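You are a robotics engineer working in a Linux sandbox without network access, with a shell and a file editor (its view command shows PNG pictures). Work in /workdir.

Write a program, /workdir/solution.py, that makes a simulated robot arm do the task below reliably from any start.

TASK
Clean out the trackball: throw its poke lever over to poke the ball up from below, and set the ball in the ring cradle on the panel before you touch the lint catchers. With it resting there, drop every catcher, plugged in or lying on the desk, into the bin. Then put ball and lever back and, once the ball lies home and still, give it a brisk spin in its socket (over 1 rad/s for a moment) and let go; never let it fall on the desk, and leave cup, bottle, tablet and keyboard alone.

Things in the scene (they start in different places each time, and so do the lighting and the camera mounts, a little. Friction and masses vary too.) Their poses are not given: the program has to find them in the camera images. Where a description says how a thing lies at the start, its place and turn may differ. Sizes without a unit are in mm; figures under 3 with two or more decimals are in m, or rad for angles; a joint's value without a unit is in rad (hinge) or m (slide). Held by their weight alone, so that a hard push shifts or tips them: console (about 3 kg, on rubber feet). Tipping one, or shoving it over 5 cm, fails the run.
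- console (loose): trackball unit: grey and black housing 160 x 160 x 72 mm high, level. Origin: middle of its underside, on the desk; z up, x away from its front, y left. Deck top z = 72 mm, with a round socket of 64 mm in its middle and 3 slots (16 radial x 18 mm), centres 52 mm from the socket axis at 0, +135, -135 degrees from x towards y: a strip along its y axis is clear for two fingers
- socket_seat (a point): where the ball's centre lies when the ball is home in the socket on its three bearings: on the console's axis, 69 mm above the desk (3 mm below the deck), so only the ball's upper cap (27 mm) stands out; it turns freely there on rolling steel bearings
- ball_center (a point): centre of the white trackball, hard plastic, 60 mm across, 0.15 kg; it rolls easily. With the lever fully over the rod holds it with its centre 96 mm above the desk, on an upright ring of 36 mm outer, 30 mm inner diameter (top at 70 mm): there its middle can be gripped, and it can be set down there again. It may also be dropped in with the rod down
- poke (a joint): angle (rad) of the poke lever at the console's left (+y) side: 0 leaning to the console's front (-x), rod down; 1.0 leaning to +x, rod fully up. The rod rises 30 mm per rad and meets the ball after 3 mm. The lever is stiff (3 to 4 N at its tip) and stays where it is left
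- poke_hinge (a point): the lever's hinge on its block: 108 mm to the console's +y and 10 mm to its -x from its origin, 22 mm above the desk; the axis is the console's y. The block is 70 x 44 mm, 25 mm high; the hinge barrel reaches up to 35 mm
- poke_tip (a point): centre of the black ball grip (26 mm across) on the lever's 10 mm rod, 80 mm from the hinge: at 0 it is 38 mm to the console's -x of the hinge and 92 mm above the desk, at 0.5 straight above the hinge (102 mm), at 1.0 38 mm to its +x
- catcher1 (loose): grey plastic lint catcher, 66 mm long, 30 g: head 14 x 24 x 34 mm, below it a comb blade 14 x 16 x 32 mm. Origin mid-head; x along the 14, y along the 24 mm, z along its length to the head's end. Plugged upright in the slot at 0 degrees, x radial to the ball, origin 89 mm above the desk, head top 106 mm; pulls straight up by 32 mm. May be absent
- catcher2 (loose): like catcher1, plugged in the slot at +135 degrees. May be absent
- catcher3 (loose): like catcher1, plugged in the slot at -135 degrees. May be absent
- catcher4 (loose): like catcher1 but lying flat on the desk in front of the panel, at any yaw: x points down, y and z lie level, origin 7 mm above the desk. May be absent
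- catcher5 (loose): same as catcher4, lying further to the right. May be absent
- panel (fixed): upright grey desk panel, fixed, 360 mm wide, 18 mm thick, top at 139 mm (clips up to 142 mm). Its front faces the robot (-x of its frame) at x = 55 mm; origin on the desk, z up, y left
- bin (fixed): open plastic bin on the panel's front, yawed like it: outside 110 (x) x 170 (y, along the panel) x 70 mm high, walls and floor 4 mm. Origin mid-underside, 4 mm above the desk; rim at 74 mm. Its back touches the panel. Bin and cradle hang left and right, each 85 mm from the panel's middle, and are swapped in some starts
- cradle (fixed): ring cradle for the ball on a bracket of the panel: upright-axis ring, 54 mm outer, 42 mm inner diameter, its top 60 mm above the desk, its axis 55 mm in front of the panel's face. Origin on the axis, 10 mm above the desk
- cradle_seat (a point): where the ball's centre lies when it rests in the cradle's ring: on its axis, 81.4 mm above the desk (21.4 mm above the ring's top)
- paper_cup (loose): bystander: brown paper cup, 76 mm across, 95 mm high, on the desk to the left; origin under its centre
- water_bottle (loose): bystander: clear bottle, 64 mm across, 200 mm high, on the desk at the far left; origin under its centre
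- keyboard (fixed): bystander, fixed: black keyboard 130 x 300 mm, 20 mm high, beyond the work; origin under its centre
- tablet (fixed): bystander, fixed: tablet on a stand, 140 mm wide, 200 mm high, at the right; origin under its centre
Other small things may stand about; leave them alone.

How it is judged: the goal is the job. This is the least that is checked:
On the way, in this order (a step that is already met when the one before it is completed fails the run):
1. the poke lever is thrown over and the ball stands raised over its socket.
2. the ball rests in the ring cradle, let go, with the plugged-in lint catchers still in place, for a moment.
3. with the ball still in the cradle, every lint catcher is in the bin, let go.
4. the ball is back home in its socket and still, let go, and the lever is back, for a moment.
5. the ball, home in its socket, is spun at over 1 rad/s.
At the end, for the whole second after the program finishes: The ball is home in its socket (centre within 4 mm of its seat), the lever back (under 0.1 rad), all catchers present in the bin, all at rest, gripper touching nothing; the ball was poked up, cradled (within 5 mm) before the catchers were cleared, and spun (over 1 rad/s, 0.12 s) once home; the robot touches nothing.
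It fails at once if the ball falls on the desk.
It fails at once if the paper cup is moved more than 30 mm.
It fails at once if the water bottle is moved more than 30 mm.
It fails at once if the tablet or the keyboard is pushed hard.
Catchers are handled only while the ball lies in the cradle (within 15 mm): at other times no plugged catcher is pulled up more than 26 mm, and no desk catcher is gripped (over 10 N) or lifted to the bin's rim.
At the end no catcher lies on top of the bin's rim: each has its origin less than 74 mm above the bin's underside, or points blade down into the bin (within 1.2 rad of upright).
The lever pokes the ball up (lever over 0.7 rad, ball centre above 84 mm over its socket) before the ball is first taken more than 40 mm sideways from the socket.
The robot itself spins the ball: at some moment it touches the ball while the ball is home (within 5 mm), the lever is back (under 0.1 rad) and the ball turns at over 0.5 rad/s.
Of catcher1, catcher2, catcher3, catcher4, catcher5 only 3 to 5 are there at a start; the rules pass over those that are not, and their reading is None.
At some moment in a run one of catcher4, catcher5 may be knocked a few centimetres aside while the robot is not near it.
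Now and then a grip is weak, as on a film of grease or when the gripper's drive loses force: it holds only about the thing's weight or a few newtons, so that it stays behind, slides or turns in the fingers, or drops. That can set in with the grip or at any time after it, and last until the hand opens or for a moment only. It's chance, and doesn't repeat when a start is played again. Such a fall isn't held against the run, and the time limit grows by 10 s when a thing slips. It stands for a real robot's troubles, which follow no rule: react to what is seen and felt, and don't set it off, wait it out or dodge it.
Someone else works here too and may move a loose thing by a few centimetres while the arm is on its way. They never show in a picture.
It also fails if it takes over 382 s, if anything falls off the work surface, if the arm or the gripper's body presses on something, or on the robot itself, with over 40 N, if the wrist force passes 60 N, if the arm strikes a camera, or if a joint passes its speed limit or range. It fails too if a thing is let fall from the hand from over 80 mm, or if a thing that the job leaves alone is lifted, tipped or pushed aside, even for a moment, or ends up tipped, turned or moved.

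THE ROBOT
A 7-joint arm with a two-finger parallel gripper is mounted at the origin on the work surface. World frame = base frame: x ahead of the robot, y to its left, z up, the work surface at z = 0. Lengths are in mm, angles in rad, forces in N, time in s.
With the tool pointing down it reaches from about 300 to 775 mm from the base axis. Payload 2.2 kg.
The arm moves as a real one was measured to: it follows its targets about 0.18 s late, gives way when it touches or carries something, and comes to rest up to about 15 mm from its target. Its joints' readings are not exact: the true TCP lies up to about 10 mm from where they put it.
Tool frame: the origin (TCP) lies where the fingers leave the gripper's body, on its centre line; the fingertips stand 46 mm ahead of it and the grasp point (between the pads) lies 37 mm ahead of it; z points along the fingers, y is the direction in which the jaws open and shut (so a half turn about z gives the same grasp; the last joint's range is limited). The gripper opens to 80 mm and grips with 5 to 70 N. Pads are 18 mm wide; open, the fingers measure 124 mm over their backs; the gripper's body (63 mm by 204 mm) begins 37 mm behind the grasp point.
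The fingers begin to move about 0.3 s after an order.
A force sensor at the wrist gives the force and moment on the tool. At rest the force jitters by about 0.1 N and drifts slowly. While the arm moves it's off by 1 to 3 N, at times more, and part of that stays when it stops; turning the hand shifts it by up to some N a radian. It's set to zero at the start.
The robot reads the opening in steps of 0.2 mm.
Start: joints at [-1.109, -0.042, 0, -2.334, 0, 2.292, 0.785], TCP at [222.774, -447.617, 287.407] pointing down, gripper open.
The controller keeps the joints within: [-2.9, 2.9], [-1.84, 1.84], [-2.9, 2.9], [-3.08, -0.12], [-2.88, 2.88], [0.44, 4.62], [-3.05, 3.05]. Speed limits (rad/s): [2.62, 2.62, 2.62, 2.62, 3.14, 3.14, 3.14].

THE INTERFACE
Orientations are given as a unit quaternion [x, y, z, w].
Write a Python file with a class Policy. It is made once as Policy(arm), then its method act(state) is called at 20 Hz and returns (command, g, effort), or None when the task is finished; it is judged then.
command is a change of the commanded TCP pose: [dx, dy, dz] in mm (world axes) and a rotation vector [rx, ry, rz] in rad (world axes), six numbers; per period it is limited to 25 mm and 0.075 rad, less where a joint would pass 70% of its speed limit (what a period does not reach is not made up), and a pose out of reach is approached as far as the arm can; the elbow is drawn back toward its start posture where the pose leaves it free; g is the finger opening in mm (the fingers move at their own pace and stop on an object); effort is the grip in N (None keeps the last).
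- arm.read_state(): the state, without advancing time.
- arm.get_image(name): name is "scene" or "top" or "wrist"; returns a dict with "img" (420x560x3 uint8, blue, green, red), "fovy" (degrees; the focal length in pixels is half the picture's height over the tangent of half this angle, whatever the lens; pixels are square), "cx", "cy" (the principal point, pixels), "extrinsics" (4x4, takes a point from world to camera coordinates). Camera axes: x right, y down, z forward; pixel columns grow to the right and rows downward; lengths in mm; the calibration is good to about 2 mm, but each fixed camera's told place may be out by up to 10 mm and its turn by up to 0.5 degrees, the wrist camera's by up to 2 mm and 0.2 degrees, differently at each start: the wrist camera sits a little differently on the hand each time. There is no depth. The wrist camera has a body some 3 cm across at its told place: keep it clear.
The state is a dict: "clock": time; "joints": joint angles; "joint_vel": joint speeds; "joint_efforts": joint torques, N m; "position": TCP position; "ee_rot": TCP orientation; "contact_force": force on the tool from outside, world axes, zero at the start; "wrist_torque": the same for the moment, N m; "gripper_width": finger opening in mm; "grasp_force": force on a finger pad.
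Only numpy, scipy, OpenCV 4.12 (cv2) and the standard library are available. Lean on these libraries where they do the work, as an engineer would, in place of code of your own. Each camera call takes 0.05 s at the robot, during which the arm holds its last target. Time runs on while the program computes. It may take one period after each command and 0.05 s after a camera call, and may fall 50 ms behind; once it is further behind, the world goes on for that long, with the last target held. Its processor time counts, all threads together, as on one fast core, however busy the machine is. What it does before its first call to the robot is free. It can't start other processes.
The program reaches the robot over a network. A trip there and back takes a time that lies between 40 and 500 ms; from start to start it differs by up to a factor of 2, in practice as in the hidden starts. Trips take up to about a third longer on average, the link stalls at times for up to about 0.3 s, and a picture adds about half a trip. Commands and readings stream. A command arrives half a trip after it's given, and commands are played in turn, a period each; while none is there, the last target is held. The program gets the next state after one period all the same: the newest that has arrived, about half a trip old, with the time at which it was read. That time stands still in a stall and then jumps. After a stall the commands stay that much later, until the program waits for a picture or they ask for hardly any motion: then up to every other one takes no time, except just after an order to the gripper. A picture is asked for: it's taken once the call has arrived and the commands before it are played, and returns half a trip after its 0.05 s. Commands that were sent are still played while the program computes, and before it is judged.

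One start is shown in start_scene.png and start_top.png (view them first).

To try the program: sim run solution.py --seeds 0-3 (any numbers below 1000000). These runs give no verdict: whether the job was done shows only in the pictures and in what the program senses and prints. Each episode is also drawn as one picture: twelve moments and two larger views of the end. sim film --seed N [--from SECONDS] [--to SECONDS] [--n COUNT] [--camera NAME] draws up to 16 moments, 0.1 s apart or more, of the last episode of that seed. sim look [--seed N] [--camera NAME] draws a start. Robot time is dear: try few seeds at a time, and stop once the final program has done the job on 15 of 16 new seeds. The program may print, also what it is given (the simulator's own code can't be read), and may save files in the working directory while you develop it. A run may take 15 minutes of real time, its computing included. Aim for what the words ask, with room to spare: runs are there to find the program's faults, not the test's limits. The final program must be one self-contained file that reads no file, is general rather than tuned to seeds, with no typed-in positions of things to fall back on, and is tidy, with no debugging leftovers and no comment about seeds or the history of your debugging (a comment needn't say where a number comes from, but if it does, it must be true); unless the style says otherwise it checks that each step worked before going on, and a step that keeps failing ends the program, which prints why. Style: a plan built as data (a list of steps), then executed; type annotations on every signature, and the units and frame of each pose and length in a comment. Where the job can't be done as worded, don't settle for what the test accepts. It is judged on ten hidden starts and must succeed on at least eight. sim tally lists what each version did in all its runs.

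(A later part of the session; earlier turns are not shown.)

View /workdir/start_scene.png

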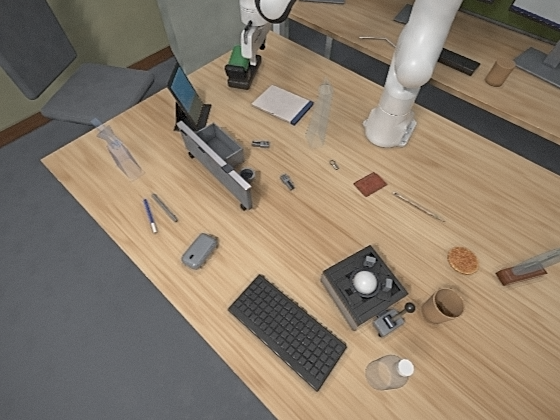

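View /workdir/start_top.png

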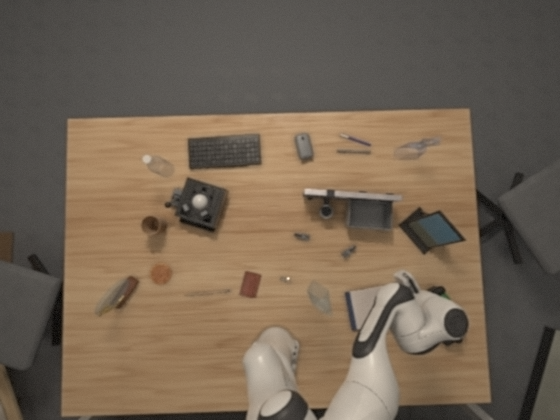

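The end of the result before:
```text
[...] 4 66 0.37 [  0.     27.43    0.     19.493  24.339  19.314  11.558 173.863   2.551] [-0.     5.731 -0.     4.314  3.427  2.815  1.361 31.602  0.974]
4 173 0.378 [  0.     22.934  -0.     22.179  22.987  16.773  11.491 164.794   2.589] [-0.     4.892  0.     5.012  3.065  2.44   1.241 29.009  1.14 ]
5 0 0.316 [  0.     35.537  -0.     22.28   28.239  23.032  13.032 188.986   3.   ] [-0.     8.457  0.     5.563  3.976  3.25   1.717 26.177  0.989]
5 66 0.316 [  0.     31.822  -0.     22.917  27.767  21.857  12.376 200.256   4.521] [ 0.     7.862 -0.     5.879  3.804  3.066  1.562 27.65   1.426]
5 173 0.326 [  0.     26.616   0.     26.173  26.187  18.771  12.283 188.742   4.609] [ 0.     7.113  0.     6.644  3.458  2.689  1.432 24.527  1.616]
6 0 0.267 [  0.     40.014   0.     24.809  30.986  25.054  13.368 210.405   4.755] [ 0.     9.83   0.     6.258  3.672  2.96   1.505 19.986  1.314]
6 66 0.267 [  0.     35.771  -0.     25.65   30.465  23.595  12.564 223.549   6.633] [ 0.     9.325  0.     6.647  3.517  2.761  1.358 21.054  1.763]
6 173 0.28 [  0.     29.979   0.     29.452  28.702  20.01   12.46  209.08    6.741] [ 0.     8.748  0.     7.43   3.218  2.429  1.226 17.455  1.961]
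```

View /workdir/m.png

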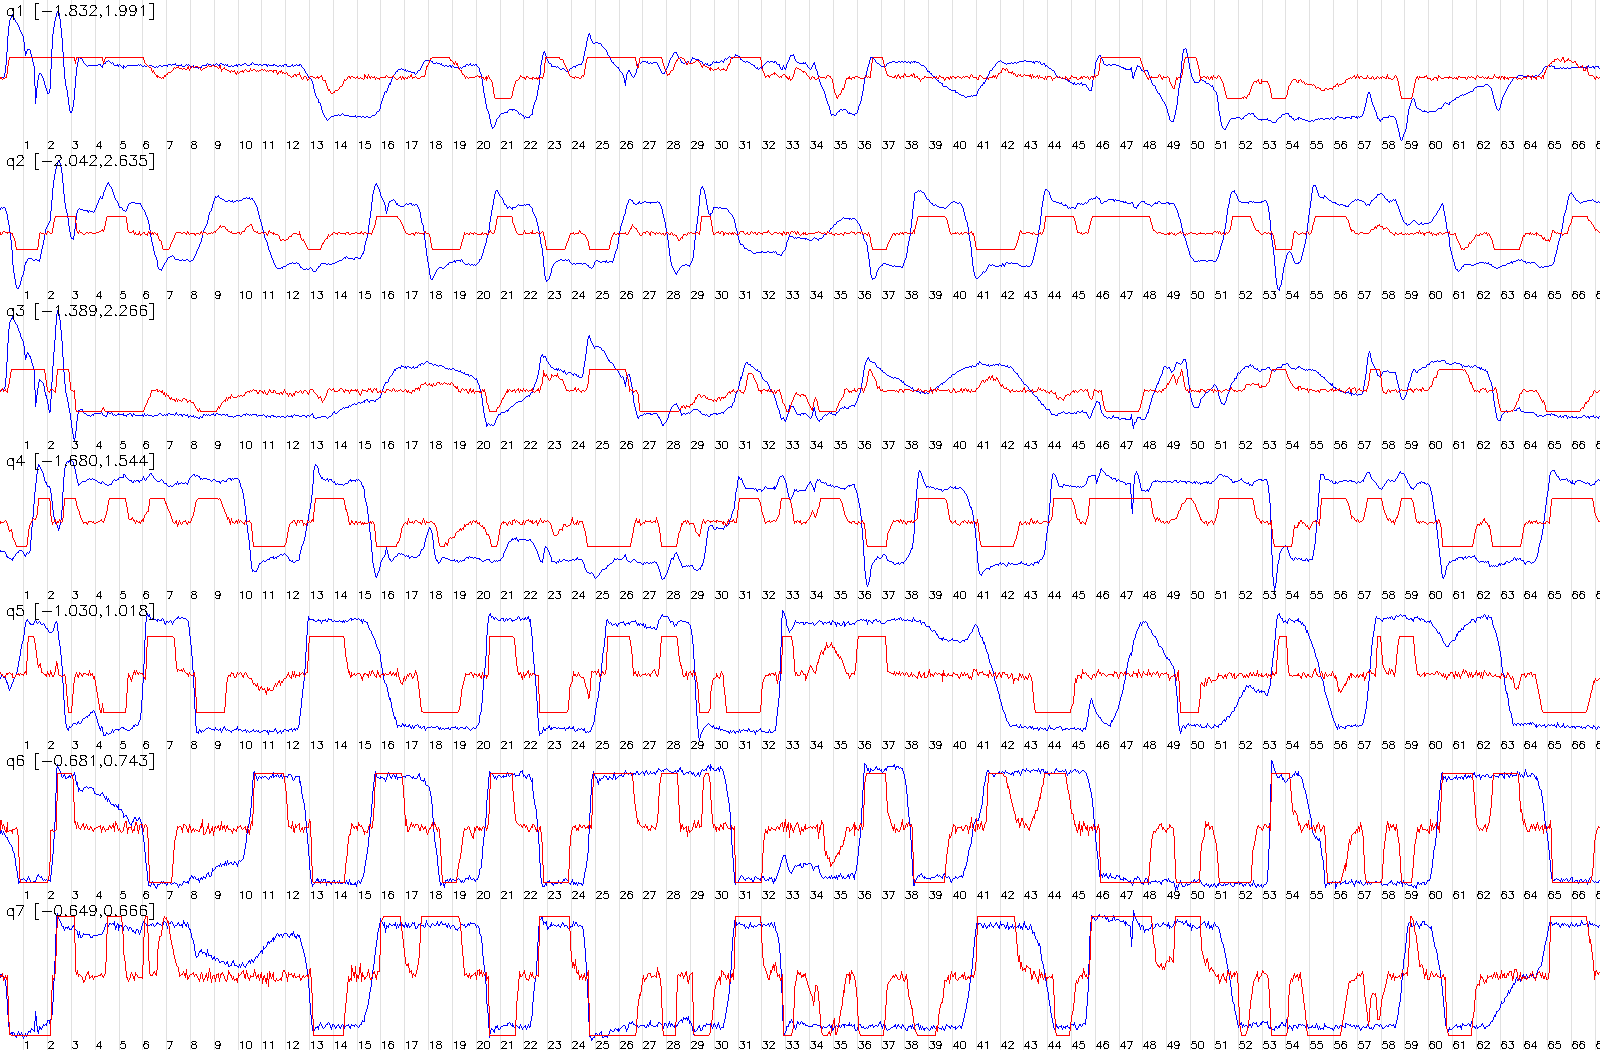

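```bash
cd /workdir; cat >> ident.py <<'E'
print('rest')
for off in (0,66,173,-37):
    rows=[];ys=[]
    for f in glob.glob('data/p[12]_*'):
      log,_=pickle.load(open(f,'rb'))
      for k in range(12,len(log)):
        s=log[k][0];c=log[k]
        if np.abs(log[k-9][1]-c[1]).max()>.01 or np.abs(log[k-9][2]-c[2]).max()>1e-4: continue
        T,J=fk(s['joints']);J[:3]/=1e3
        e=np.r_[(c[1]-s['position'])/1e3,(R.from_quat(c[2])*R.from_quat(s['ee_rot']).inv()).as_rotvec()]
        eq=np.linalg.pinv(J)@e
        Jf=J.copy();Jf[:3]+=np.cross(J[3:].T,-off/1e3*T[:3,2]).T
        a=np.c_[np.diag(eq),Jf[:3].T@Jf[:3]@eq,Jf[3:].T@Jf[3:]@eq,np.eye(7)]
        rows.append(a[[1,3,4,5,6]]);ys.append((s['joint_efforts']-greg(s['joints'])@x[:28])[[1,3,4,5,6]])
    a=np.vstack(rows);y=np.hstack(ys);p=np.linalg.lstsq(a,y,rcond=None)[0];print(off,round(np.std(a@p-y),3),p)
E
python3 ident.py | sed -n '/rest/,$p'
```

```text
rest
0 0.208 [  0.     35.463   0.     22.565  36.321  27.961  14.779 337.801   6.849  -0.      0.887   0.     -0.805  -0.054  -0.076  -0.006]
66 0.207 [  0.     29.861   0.     21.648  36.043  27.064  13.51  354.694   9.114  -0.      0.858  -0.     -0.752  -0.056  -0.041  -0.013]
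173 0.228 [  0.     21.474  -0.     24.158  34.063  23.467  13.254 351.174   9.57    0.      0.773  -0.     -0.645  -0.043   0.011  -0.015]
-37 0.214 [  0.     38.49    0.     23.847  36.181  27.999  15.771 322.357   5.078   0.      0.893   0.     -0.826  -0.05   -0.094  -0.001]
```

```bash
cd /workdir; python3 -c "
import pickle,glob,numpy as np,cv2
fs=sorted(glob.glob('data/p1*'));P=[pickle.load(open(f,'rb'))[1] for f in fs]
def w(im):
    f=im.astype(np.float32);return cv2.cvtColor((((f[...,2]-f[...,0])/(f[...,2]+f[...,0]+10)+.1)*500).clip(0,255).astype(np.uint8),8)
I=[P[0][0]['img'],P[0][4]['img'],P[0][9]['img'],P[1][4]['img']]
a=np.vstack([np.hstack([i,w(i)]) for i in I])
b=np.vstack([cv2.resize(P[1][9]['img'][60:200,200:387],(560,420),interpolation=0),cv2.resize(P[1][9]['img'][200:340,230:417],(560,420),interpolation=0),cv2.resize(P[1][5]['img'][130:235,230:370],(560,420),interpolation=0),cv2.resize(P[0][4]['img'][60:200,30:217],(560,420),interpolation=0)])
cv2.imwrite('m.png',np.hstack([a,b]))
"
```

View /workdir/m.png

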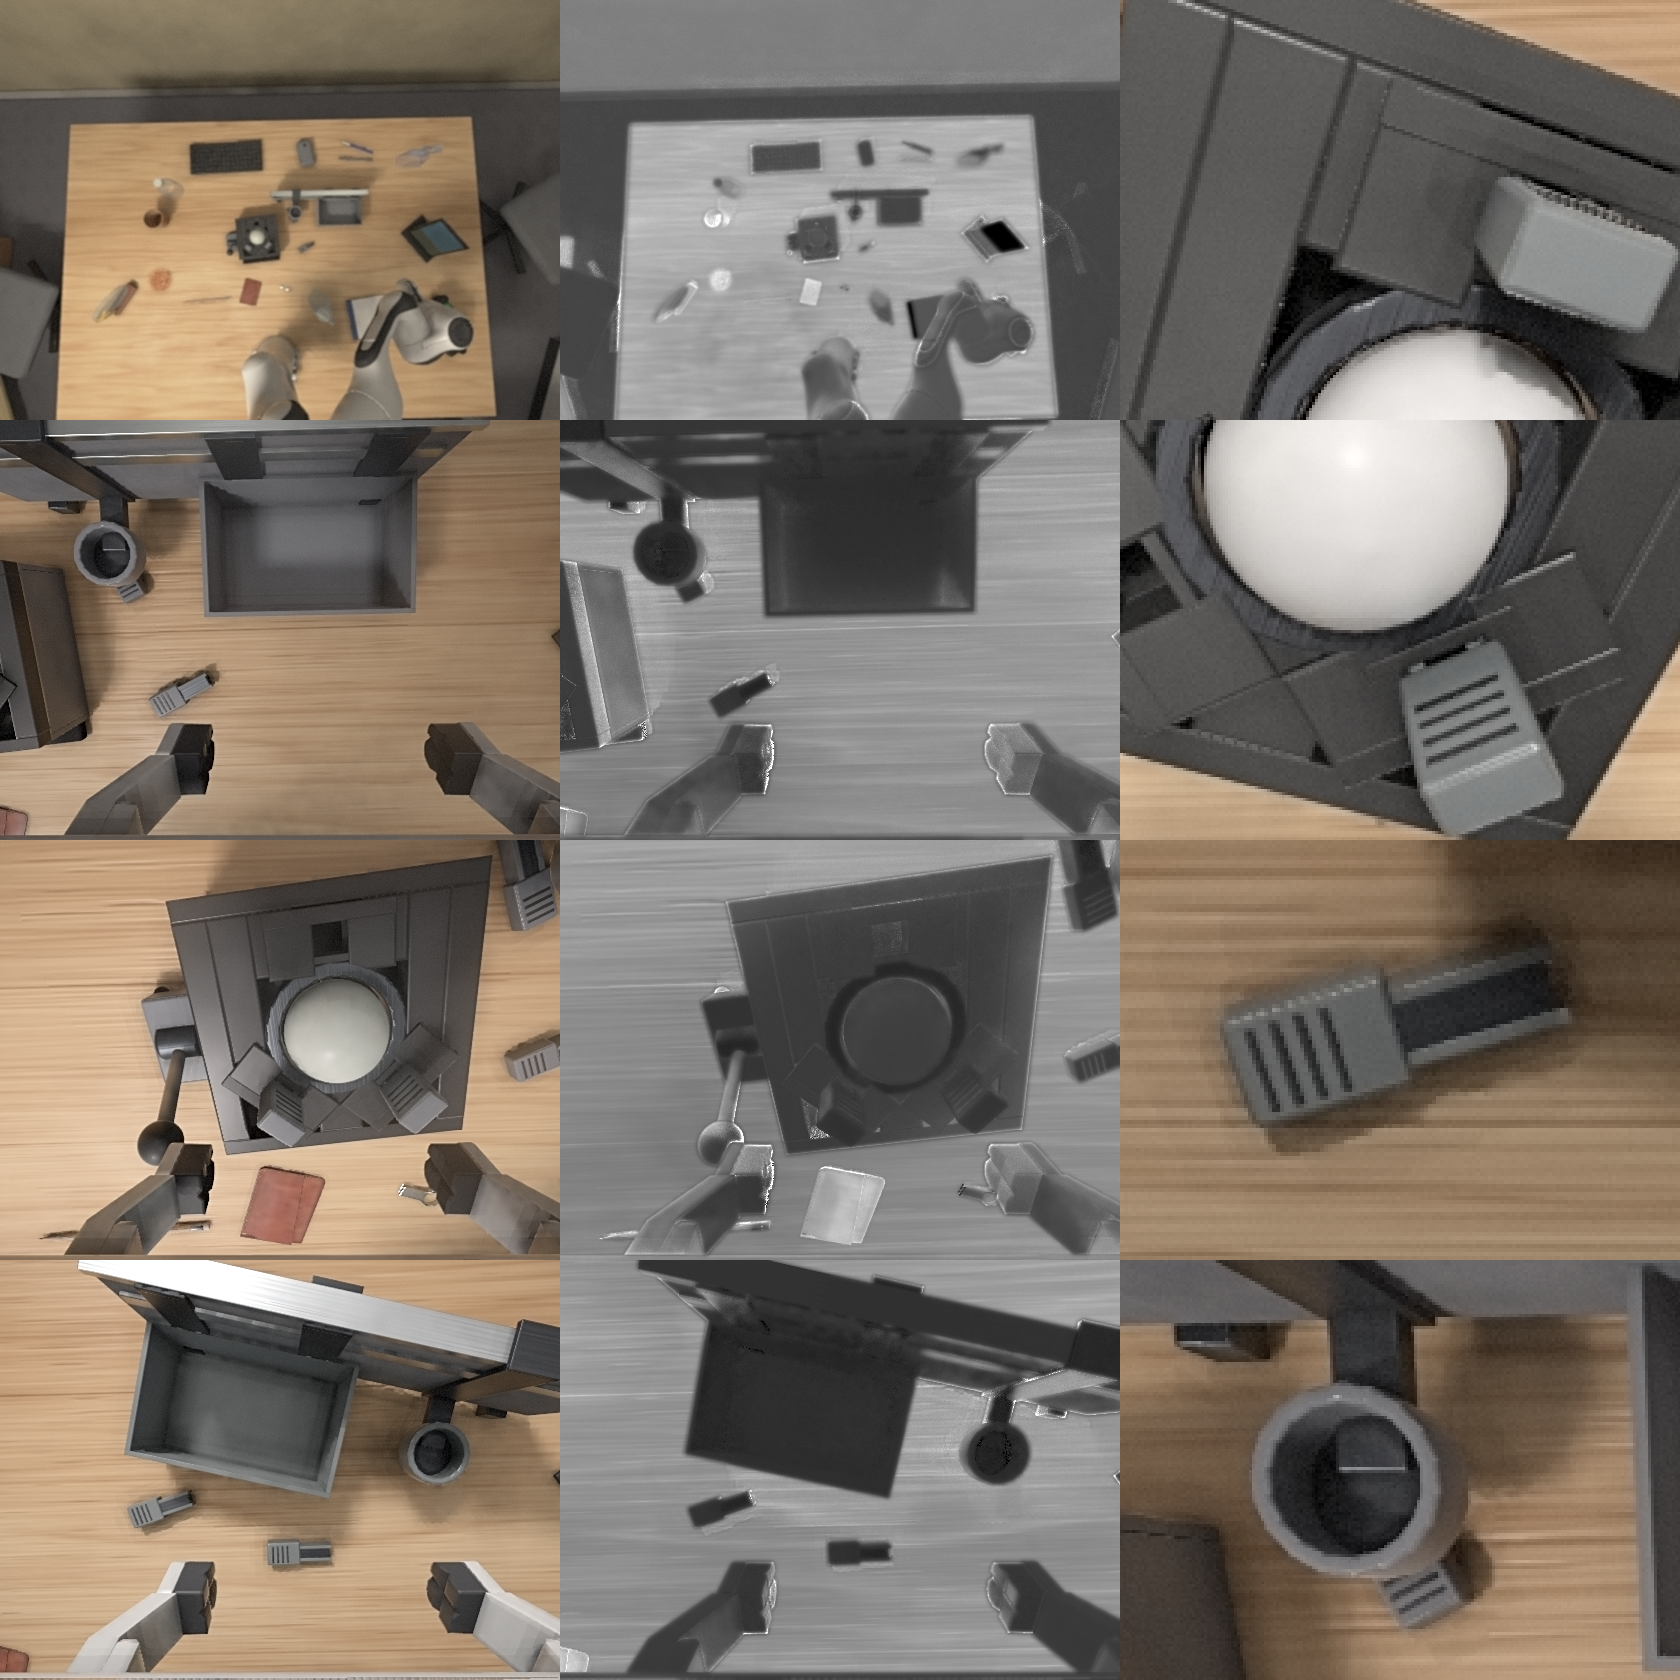

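```bash
cd /workdir; cat > part1.py <<'E'
"""Clean out the trackball.

Conventions: lengths in mm, angles in rad, forces in N, times in s. Positions and poses are in the
world (robot base) frame as the joint readings give it, unless a comment names another frame.
The fixed top camera finds things roughly; the wrist camera measures them again just before each
grip, which also cancels most of the error of the joint readings.
"""
from __future__ import annotations

import itertools
from dataclasses import dataclass, field
from typing import Any, Callable, Generator, Iterable, Optional, Sequence

import cv2
import numpy as np
from scipy.ndimage import gaussian_filter1d, map_coordinates
from scipy.optimize import least_squares
from scipy.spatial.transform import Rotation

cv2.setNumThreads(1)

Array = np.ndarray
Motion = Generator[Array, None, Any]  # yields one 6-vector command per period
Stencil = Callable[[Array, Array], Array]  # weights over an object's own (x, y), mm

UP = np.array([0.0, 0.0, 1.0])

# Console frame, mm: origin in the middle of its underside, x away from its front, y left.
DECK_HALF, DECK_Z = 80.0, 72.0
BALL_RADIUS, BALL_HOME_Z, BALL_RAISED_Z = 30.0, 69.0, 96.0
HINGE = np.array([-10.0, 108.0, 22.0])
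LEVER_LENGTH, KNOB_RADIUS = 80.0, 13.0
SLOT_RADIUS, PLUG_ORIGIN_Z, PLUG_TOP_Z = 52.0, 89.0, 106.0
SLOT_ANGLES = (0.0, 0.75 * np.pi, -0.75 * np.pi)  # rad from the console's x

# Panel frame, mm: origin on the desk, the panel's face at x = 55, bin and cradle centred on x = 0.
PANEL_FACE_X, PANEL_BACK_X, PANEL_HALF_Y, PANEL_TOP_Z = 55.0, 73.0, 180.0, 139.0
HANG_Y = 85.0
BIN_HALF_X, BIN_HALF_Y, BIN_RIM_Z, BIN_FLOOR_Z = 55.0, 85.0, 74.0, 8.0
RING_RADIUS, RING_TOP_Z, CRADLE_SEAT_Z = 27.0, 60.0, 81.4

# Frame of a lying catcher, mm: origin on the desk under the middle of its head, x to the blade's end.
CATCHER_THICKNESS = 14.0
CATCHER_OUTLINE = np.array([(-17, -12), (17, -12), (17, -8), (49, -8),
                            (49, 8), (17, 8), (17, 12), (-17, 12)], float)

BOTTLE_RADIUS, BOTTLE_HEIGHT = 32.0, 200.0  # mm


class StepFailed(Exception):
    """A step did not have its effect; the message says what was seen or felt."""


# ------------------------------------------------------------------------------------- geometry

@dataclass(frozen=True)
class Frame:
    """An upright object frame: origin in the world (mm) and yaw about the world's z (rad)."""
    origin: Array
    yaw: float

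    @property
    def matrix(self) -> Array:
        c, s = np.cos(self.yaw), np.sin(self.yaw)
        return np.array([[c, -s, 0.0], [s, c, 0.0], [0.0, 0.0, 1.0]])

    def to_world(self, points: Any) -> Array:
        return np.asarray(points, float) @ self.matrix.T + self.origin

    def to_local(self, points: Any) -> Array:
        return (np.asarray(points, float) - self.origin) @ self.matrix


def knob_centre(angle: Any) -> Array:
    """Centre of the lever's ball grip (console frame, mm) at a lever angle (rad)."""
    lean = np.asarray(angle) - 0.5
    return HINGE + LEVER_LENGTH * np.stack([np.sin(lean), 0 * lean, np.cos(lean)], -1)


def slot_frame(console: Frame, angle: float) -> Frame:
    """Frame on the desk under a catcher slot, x radial to the ball."""
    centre = SLOT_RADIUS * np.array([np.cos(angle), np.sin(angle), 0.0])
    return Frame(console.to_world(centre), console.yaw + angle)


def grid(*axes: Any) -> Array:
    """All combinations of the given coordinates, one point per row."""
    return np.stack(np.meshgrid(*axes, indexing="ij"), -1).reshape(-1, len(axes)).astype(float)


def rectangle_distance(x: Array, y: Array, half_x: float, half_y: float) -> Array:
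    """Distance (mm, negative inside) from a centred rectangle, with square corners."""
    return np.maximum(np.abs(x) - half_x, np.abs(y) - half_y)


# --------------------------------------------------------------------------------------- vision

class View:
    """One picture with its pinhole calibration."""

    def __init__(self, picture: dict[str, Any]) -> None:
        self.colour = picture["img"].astype(np.float32)
        self.focal = self.colour.shape[0] / 2 / np.tan(np.radians(picture["fovy"]) / 2)  # pixels
        self.principal = np.array([picture["cx"], picture["cy"]])  # pixels
        self.extrinsics = np.asarray(picture["extrinsics"], float)
        self.eye = np.linalg.inv(self.extrinsics)[:3, 3]  # world, mm
        smooth = cv2.GaussianBlur(self.colour, (0, 0), 0.7)
        self.blue, red = smooth[..., 0], smooth[..., 2]
        warmth = (red - self.blue) / (red + self.blue + 10.0)
        wood = np.median(warmth[warmth > 0.15]) if np.any(warmth > 0.15) else 0.3
        # +1 on the grey, black and white parts, -1 on the wooden desk, in light and shade alike.
        self.grey = np.clip((0.58 - warmth / wood) * 3.2, -1.0, 1.0).astype(np.float32)

    def project(self, points: Array) -> Array:
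        """World points (mm) to pixels (column, row)."""
        local = points @ self.extrinsics[:3, :3].T + self.extrinsics[:3, 3]
        return self.principal + self.focal * local[..., :2] / np.maximum(local[..., 2:], 1.0)

    @staticmethod
    def read(image: Array, pixels: Array) -> Array:
        """Interpolated values of a one-channel image; NaN outside it."""
        return map_coordinates(image, [pixels[..., 1], pixels[..., 0]], order=1, cval=np.nan)

    def sample(self, image: Array, points: Array) -> Array:
        """Values of a one-channel image at world points (mm); NaN outside the picture."""
        return self.read(image, self.project(points))


@dataclass(frozen=True)
class Area:
    """A level search raster: world x and y coordinates (mm) of its cells."""
    xs: Array
    ys: Array

    @staticmethod
    def around(centre: Sequence[float], half_x: float, half_y: float, cell: float) -> Area:
        return Area(centre[0] + np.arange(-half_x, half_x, cell), centre[1] + np.arange(-half_y, half_y, cell))

    def points(self, z: float) -> Array:
        return grid(self.xs, self.ys, [z]).reshape(len(self.xs), len(self.ys), 3)


def contrast(inside: Array, outside: Array) -> Array:
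    """Stencil weights that give half the mean over one region less half the mean over another."""
    return 0.5 * (inside / inside.sum() - outside / outside.sum())


def correlate(area: Area, layers: Sequence[tuple[Array, Stencil]], yaws: Array, reach: float) -> Array:
    """Score [yaw, x, y] of an object whose stencils (within `reach` mm) are laid over maps of the area."""
    cell = area.xs[1] - area.xs[0]
    steps = cell * np.arange(-int(reach / cell), int(reach / cell) + 1)
    dx, dy = np.meshgrid(steps, steps, indexing="ij")
    scores = np.zeros((len(yaws), len(area.xs), len(area.ys)), np.float32)
    for score, c, s in zip(scores, np.cos(yaws), np.sin(yaws)):
        for plan, stencil in layers:
            kernel = stencil(c * dx + s * dy, c * dy - s * dx).astype(np.float32)
            score += cv2.filter2D(np.nan_to_num(plan), -1, kernel, borderType=cv2.BORDER_CONSTANT)
    return scores


def best_frame(area: Area, scores: Array, yaws: Array, z: float) -> tuple[Frame, float]:
    k, i, j = np.unravel_index(np.argmax(scores), scores.shape)
    return Frame(np.array([area.xs[i], area.ys[j], z]), float(yaws[k])), float(scores[k, i, j])


def outline(corners: Any, z: float, spacing: float, closed: bool = True) -> Array:
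    """Rows (point, outward normal) along an anticlockwise polygon at height z; object frame, mm."""
    corners = np.asarray(corners, float)
    rows = []
    for a, b in list(zip(corners, np.roll(corners, -1, 0)))[:None if closed else -1]:
        length = np.linalg.norm(b - a)
        count = max(int(length / spacing), 1)
        normal = np.array([b[1] - a[1], a[0] - b[0], 0.0]) / length
        rows += [np.r_[a + (b - a) * (k + 0.5) / count, z, normal] for k in range(count)]
    return np.array(rows)


def fit_outline(view: View, edges: Array, frame: Frame, searches: Sequence[int],
                free_height: bool = True) -> tuple[Frame, float]:
    """Refine a frame so that the object's top edges fall on grey-to-wood edges of the picture.

    `searches` are the search ranges (pixels) of successive rounds. Also returns the share of the
    edge points that found an edge within a pixel.
    """
    share = 0.0
    for search in searches:
        points = frame.to_world(edges[:, :3])
        pixels = view.project(points)
        normals = edges[:, 3:] @ frame.matrix.T
        along = view.project(points + np.cross(normals, UP)) - pixels
        across = np.stack([along[:, 1], -along[:, 0]], 1) / (np.linalg.norm(along, axis=1, keepdims=True) + 1e-9)
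        across *= np.sign(np.sum(across * (view.project(points + normals) - pixels), 1, keepdims=True))
        offsets = np.arange(-search - 2.5, search + 2.6, 0.25)
        lines = pixels[:, None] + offsets[:, None] * across[:, None]
        slope = np.sqrt(sum(gaussian_filter1d(view.read(view.colour[..., c], lines), 3.0, order=1) ** 2
                            for c in range(3)))
        grey = view.read(view.grey, lines)
        step = grey[:, :-20] - grey[:, 20:]
        strength = np.nan_to_num(slope[:, 10:-10] * np.clip(step - 0.4, 0.0, None))
        found = strength.max(1) > 0.7
        if found.sum() < 12:
            return frame, 0.0
        targets = (pixels + offsets[10:-10][strength.argmax(1), None] * across)[found]
        start = frame

        def moved(change: Array) -> Frame:
            return Frame(start.origin + change[:3] * (1, 1, free_height), start.yaw + change[3] / 100)

        def misfit(change: Array) -> Array:
            gaps = view.project(moved(change).to_world(edges[found, :3])) - targets
            return np.r_[np.sum(gaps * across[found], 1), 0.03 * change]

        result = least_squares(misfit, np.zeros(4), loss="cauchy", f_scale=0.2 * search, xtol=1e-3, ftol=1e-4)
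        frame = moved(result.x)
        share = float(np.sum(np.abs(result.fun[:-4]) < 1.0) / len(edges))
    return frame, share


def sphere_contrast(view: View, image: Array, centres: Array, radius: float, margin: float) -> Array:
    """How much brighter than its surroundings a sphere at each centre (world, mm) is along its rim.

    Compares `margin` mm inside and outside the rim; the result lies in -1..1.
    """
    sight = centres - view.eye
    distance = np.linalg.norm(sight, axis=1, keepdims=True)
    right = np.cross(sight, view.extrinsics[1, :3])
    right /= np.linalg.norm(right, axis=1, keepdims=True)
    turns = np.linspace(0, 2 * np.pi, 32, endpoint=False)[:, None]
    spokes = np.cos(turns) * right[:, None] + np.sin(turns) * np.cross(sight / distance, right)[:, None]
    rim = (radius / np.sqrt(np.maximum(1 - (radius / distance) ** 2, 0.01)))[:, None]
    inner, outer = (view.sample(image, centres[:, None] + (rim + m) * spokes) for m in (-margin, margin))
    return np.nan_to_num(np.tanh(3.0 * (inner - outer) / (inner + outer + 10.0))).mean(1)


def measure_ball(view: View, guess: Array, spread: float, spread_z: float) -> tuple[Array, float]:
    """Centre of the ball (world, mm) within the given spreads (mm) of a guess, and its rim contrast."""
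    centre, score = guess, 0.0
    for half, half_z, margin in ((spread, spread_z, max(spread / 4, 2.5)),
                                 (spread / 4, min(spread_z, 9.0), 1.5), (1.5, min(spread_z, 3.0), 1.0)):
        across = np.linspace(-half, half, 9)
        level = centre + grid(across, across, [0.0])
        sight = (centre - view.eye) / (centre - view.eye)[2]
        centres = np.vstack([level + rise * sight for rise in np.unique(np.linspace(-half_z, half_z, 9))])
        scores = sphere_contrast(view, view.blue, centres, BALL_RADIUS, margin)
        centre, score = centres[scores.argmax()], float(scores.max())
    return centre, score


def measure_lever(view: View, console: Frame) -> float:
    """The lever's angle (rad), from where its black grip shows."""
    angles = np.arange(-0.15, 1.15, 0.01)
    scores = -sphere_contrast(view, view.colour[..., 2], console.to_world(knob_centre(angles)), KNOB_RADIUS, 2.5)
    if scores.max() < 0.3:
        raise StepFailed("the lever's grip is not to be seen")
    return float(np.mean(angles[scores > 0.95 * scores.max()]))


def deck_stencil(x: Array, y: Array) -> Array:
    distance = rectangle_distance(x, y, DECK_HALF, DECK_HALF)
    return contrast((distance < 0) & (distance > -20), (distance > 0) & (distance < 20))


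def ball_stencil(x: Array, y: Array) -> Array:
    radius = np.hypot(x, y)
    return contrast(radius < 24, (radius > 34) & (radius < 75))


def find_console(view: View, area: Area, yaws: Array, z: float, with_ball: bool) -> Frame:
    """Rough console frame: a grey square on the wood, on request with the white ball in its middle."""
    deck = area.points(z + DECK_Z)
    layers = [(view.sample(view.grey, deck), deck_stencil)]
    if with_ball:
        layers.append((np.log(view.sample(view.blue, deck) + 10.0), ball_stencil))
    frame, score = best_frame(area, correlate(area, layers, yaws, 145.0), yaws, z)
    if score < (0.8 if with_ball else 0.2):
        raise StepFailed("the console is not to be seen")
    return frame


DECK_EDGES = outline(DECK_HALF * np.array([(-1, -1), (1, -1), (1, 1), (-1, 1)]), DECK_Z, 4.0)


def measure_console(view: View, guess: Frame) -> Frame:
    """Console frame from a wrist picture; the console may lie some centimetres from the guess."""
    frame, share = fit_outline(view, DECK_EDGES, guess, (12, 5, 2))
    if share < 0.5:
        area = Area.around(guess.origin, 170.0, 170.0, 4.0)
        rough = find_console(view, area, guess.yaw + np.arange(-0.4, 0.41, 0.05), guess.origin[2], False)
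        frame, share = max((frame, share), fit_outline(view, DECK_EDGES, rough, (12, 5, 2)), key=lambda fit: fit[1])
    if share < 0.3 or abs(frame.origin[2]) > 20:
        raise StepFailed("the console's outline does not fit the picture")
    return frame


def find_panel(view: View, area: Area) -> tuple[Frame, float]:
    """Rough panel frame, and the bin's y in it (mm); the cradle hangs at the opposite y."""
    yaws = np.arange(-0.7, 0.71, 0.035)
    top, rim = (view.sample(view.grey, area.points(z)) for z in (PANEL_TOP_Z, BIN_RIM_Z))

    def bar(x: Array, y: Array) -> Array:
        distance = rectangle_distance(x - PANEL_BACK_X + 9, y, 9, PANEL_HALF_Y)
        return contrast(distance < 0, (distance > 0) & (distance < 20) & (x > PANEL_FACE_X))

    fits = []
    for bin_y in (HANG_Y, -HANG_Y):
        def hung(x: Array, y: Array) -> Array:
            distance = np.minimum(rectangle_distance(x, y - bin_y, BIN_HALF_X, BIN_HALF_Y),
                                  np.hypot(x, y + bin_y) - RING_RADIUS)
            return contrast((distance < 0) & (distance > -25), (distance > 0) & (distance < 20) & (x < 35))

        fits.append((*best_frame(area, correlate(area, [(top, bar), (rim, hung)], yaws, 225.0), yaws, 0.0), bin_y))
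    frame, score, bin_y = max(fits, key=lambda fit: fit[1])
    if score < 0.9:
        raise StepFailed("the panel is not to be seen")
    return frame, bin_y


def measure_panel(view: View, guess: Frame, bin_y: float) -> Frame:
    """Panel frame from a wrist picture taken from above the bin's inner side."""
    turns = np.linspace(0.6, 2 * np.pi - 0.6, 41)
    ring = np.c_[RING_RADIUS * np.cos(turns), RING_RADIUS * np.sin(turns) - bin_y]
    rim = np.array([(35, BIN_HALF_Y), (-BIN_HALF_X, BIN_HALF_Y), (-BIN_HALF_X, -BIN_HALF_Y), (35, -BIN_HALF_Y)])
    back = [(PANEL_BACK_X, -PANEL_HALF_Y), (PANEL_BACK_X, PANEL_HALF_Y)]
    edges = np.vstack([outline(ring, RING_TOP_Z, 4.0, False), outline(rim + (0, bin_y), BIN_RIM_Z, 4.0, False),
                       outline(back, PANEL_TOP_Z, 10.0, False)])
    frame, share = fit_outline(view, edges, guess, (22, 10, 4, 2))
    if share < 0.4 or abs(frame.origin[2]) > 20:
        raise StepFailed("bin and cradle do not fit the picture")
    return frame


def find_bottle(view: View, area: Area) -> Optional[Array]:
    """Foot of the water bottle (world, mm), from its white cap; None if no cap shows."""
    caps = area.points(BOTTLE_HEIGHT).reshape(-1, 3)
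    caps = caps[view.sample(view.grey, caps) > 0]
    scores = sphere_contrast(view, view.blue, caps, 15.0, 8.0)
    return caps[scores.argmax()] * (1, 1, 0) if len(caps) and scores.max() > 0.45 else None
E
cat > t1.py <<'E'
from part1 import *
import pickle,glob,time
np.set_printoptions(precision=1,suppress=True,linewidth=150)
ims=[];L=[]
def draw(im,v,P,col):
    for p in v.project(P): cv2.circle(im,(int(p[0]*2+1),int(p[1]*2+1)),1,col,-1)
for f in sorted(glob.glob('data/p0*')):
    d=pickle.load(open(f,'rb'));v=View(d['top']);t=time.process_time()
    A=Area.around((520,0),330,640,4.)
    c=find_console(v,A,np.arange(-.75,.76,.05),0,True);p,by=find_panel(v,A);b=find_bottle(v,Area.around((550,480),300,220,4.))
    print(f[-8:],c.origin,round(c.yaw,2),p.origin,round(p.yaw,2),by,b,c.to_local(b) if b is not None else None,round(time.process_time()-t,2))
    im=cv2.resize(d['top']['img'],None,fx=2,fy=2);draw(im,v,c.to_world(DECK_EDGES[::3,:3]),(0,255,0))
    draw(im,v,p.to_world(np.vstack([outline([(-55,by-85),(55,by-85),(55,by+85),(-55,by+85)],74,12)[:,:3],[[0,-by,60]],outline([(55,-180),(73,-180),(73,180),(55,180)],139,12)[:,:3]])),(0,0,255))
    if b is not None: draw(im,v,np.array([b,b+[0,0,200]]),(255,0,0))
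    ims.append(im[270:560,260:900]);L.append((f,c,p,by))
ims+=[ims[0]*0]
cv2.imwrite('m.png',np.vstack([np.hstack(ims[i:i+3]) for i in range(0,15,3)]));cv2.imwrite('m2.png',np.vstack([np.hstack(ims[i:i+3]) for i in range(15,27,3)]))
E
python3 t1.py
```

View /workdir/m.png

View /workdir/m2.png

```text
5158.pkl [826. 616.   0.] -0.15 [ 546. -160.    0.] 0.0 -85.0 [646. 408.   0.] [-146.9 -232.6    0. ] 0.65
5455.pkl [ 826. -620.    0.] 0.3 [ 550. -232.    0.] -0.1 -85.0 [710. 400.   0.] [ 190.6 1008.7    0. ] 0.65
4382.pkl [826. 616.   0.] -0.15 [ 490. -260.    0.] -0.17 85.0 [686. 380.   0.] [-103.2 -254.3    0. ] 0.64
4891.pkl [826. 616.   0.] -0.15 [ 498. -244.    0.] -0.03 -85.0 [722. 408.   0.] [ -71.7 -221.2    0. ] 0.65
4959.pkl [210. 616.   0.] -0.25 [ 578. -180.    0.] -0.21 -85.0 [674. 384.   0.] [ 507. -110.    0.] 0.64
5003.pkl [ 826. -620.    0.] 0.3 [ 582. -160.    0.] -0.24 85.0 [718. 444.   0.] [ 211.3 1048.4    0. ] 0.62
8283.pkl [ 826. -620.    0.] -0.25 [ 514. -288.    0.] -0.24 85.0 [698. 388.   0.] [-373.4  945.     0. ] 0.59
8321.pkl [210. 616.   0.] 0.4 [ 546. -228.    0.] -0.1 85.0 [658. 384.   0.] [ 322.3 -388.1    0. ] 0.6
9165.pkl [ 826. -620.    0.] -0.25 [ 562. -300.    0.] -0.17 -85.0 [718. 428.   0.] [-363.9  988.7    0. ] 0.61
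9456.pkl [ 826. -620.    0.] -0.4 [ 570. -132.    0.] 0.0 -85.0 [734. 408.   0.] [-485.1  911.     0. ] 0.61
2268.pkl [ 826. -620.    0.] -0.15 [ 562. -180.    0.] 0.0 85.0 [662. 384.   0.] [-312.2  968.2    0. ] 0.59
2558.pkl [ 826. -620.    0.] -0.15 [ 598. -272.    0.] -0.14 85.0 [646. 436.   0.] [-335.8 1017.2    0. ] 0.62
3424.pkl [ 826. -620.    0.] 0.0 [ 550. -248.    0.] -0.03 -85.0 [714. 420.   0.] [-112. 1040.    0.] 0.63
5029.pkl [826. 616.   0.] -0.15 [ 526. -228.    0.] -0.1 85.0 [686. 424.   0.] [-109.7 -210.8    0. ] 0.61
6949.pkl [ 826. -620.    0.] -0.15 [ 602. -156.    0.] -0.14 85.0 [422. 264.   0.] [-531.6  813.7    0. ] 0.6
7252.pkl [ 826. -620.    0.] -0.15 [ 558. -264.    0.] 0.0 85.0 [694. 404.   0.] [-283.5  992.8    0. ] 0.63
8289.pkl [ 826. -620.    0.] 0.35 [ 554. -320.    0.] -0.14 85.0 [622. 396.   0.] [ 156.8 1024.4    0. ] 0.62
9872.pkl [826. 616.   0.] -0.15 [ 518. -204.    0.] -0.14 85.0 [662. 396.   0.] [-129.3 -242.     0. ] 0.61
1519.pkl [210. 616.   0.] -0.15 [ 558. -300.    0.] -0.24 85.0 [694. 404.   0.] [ 510.2 -137.3    0. ] 0.61
2353.pkl [ 826. -620.    0.] -0.4 [ 534. -232.    0.] -0.14 85.0 [690. 420.   0.] [-530.3  904.9    0. ] 0.62
2967.pkl [210. 616.   0.] -0.25 [ 602. -280.    0.] -0.21 -85.0 [690. 388.   0.] [ 521.5 -102.2    0. ] 0.61
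4717.pkl [ 826. -620.    0.] -0.25 [ 538. -212.    0.] -0.24 -85.0 [706. 440.   0.] [-378.5  997.4    0. ] 0.61
6199.pkl [ 826. -620.    0.] -0.25 [ 534. -292.    0.] -0.14 85.0 [722. 428.   0.] [-360.   989.7    0. ] 0.6
6980.pkl [ 826. -620.    0.] -0.15 [ 598. -308.    0.] -0.03 85.0 [714. 428.   0.] [-267.4 1019.5    0. ] 0.59
7834.pkl [826. 616.   0.] -0.15 [ 590. -240.    0.] -0.14 85.0 [682. 440.   0.] [-116.1 -195.5    0. ] 0.58
9272.pkl [ 826. -620.    0.] 0.1 [ 582. -292.    0.] -0.1 -85.0 [682. 388.   0.] [ -42.6 1017.3    0. ] 0.61
```

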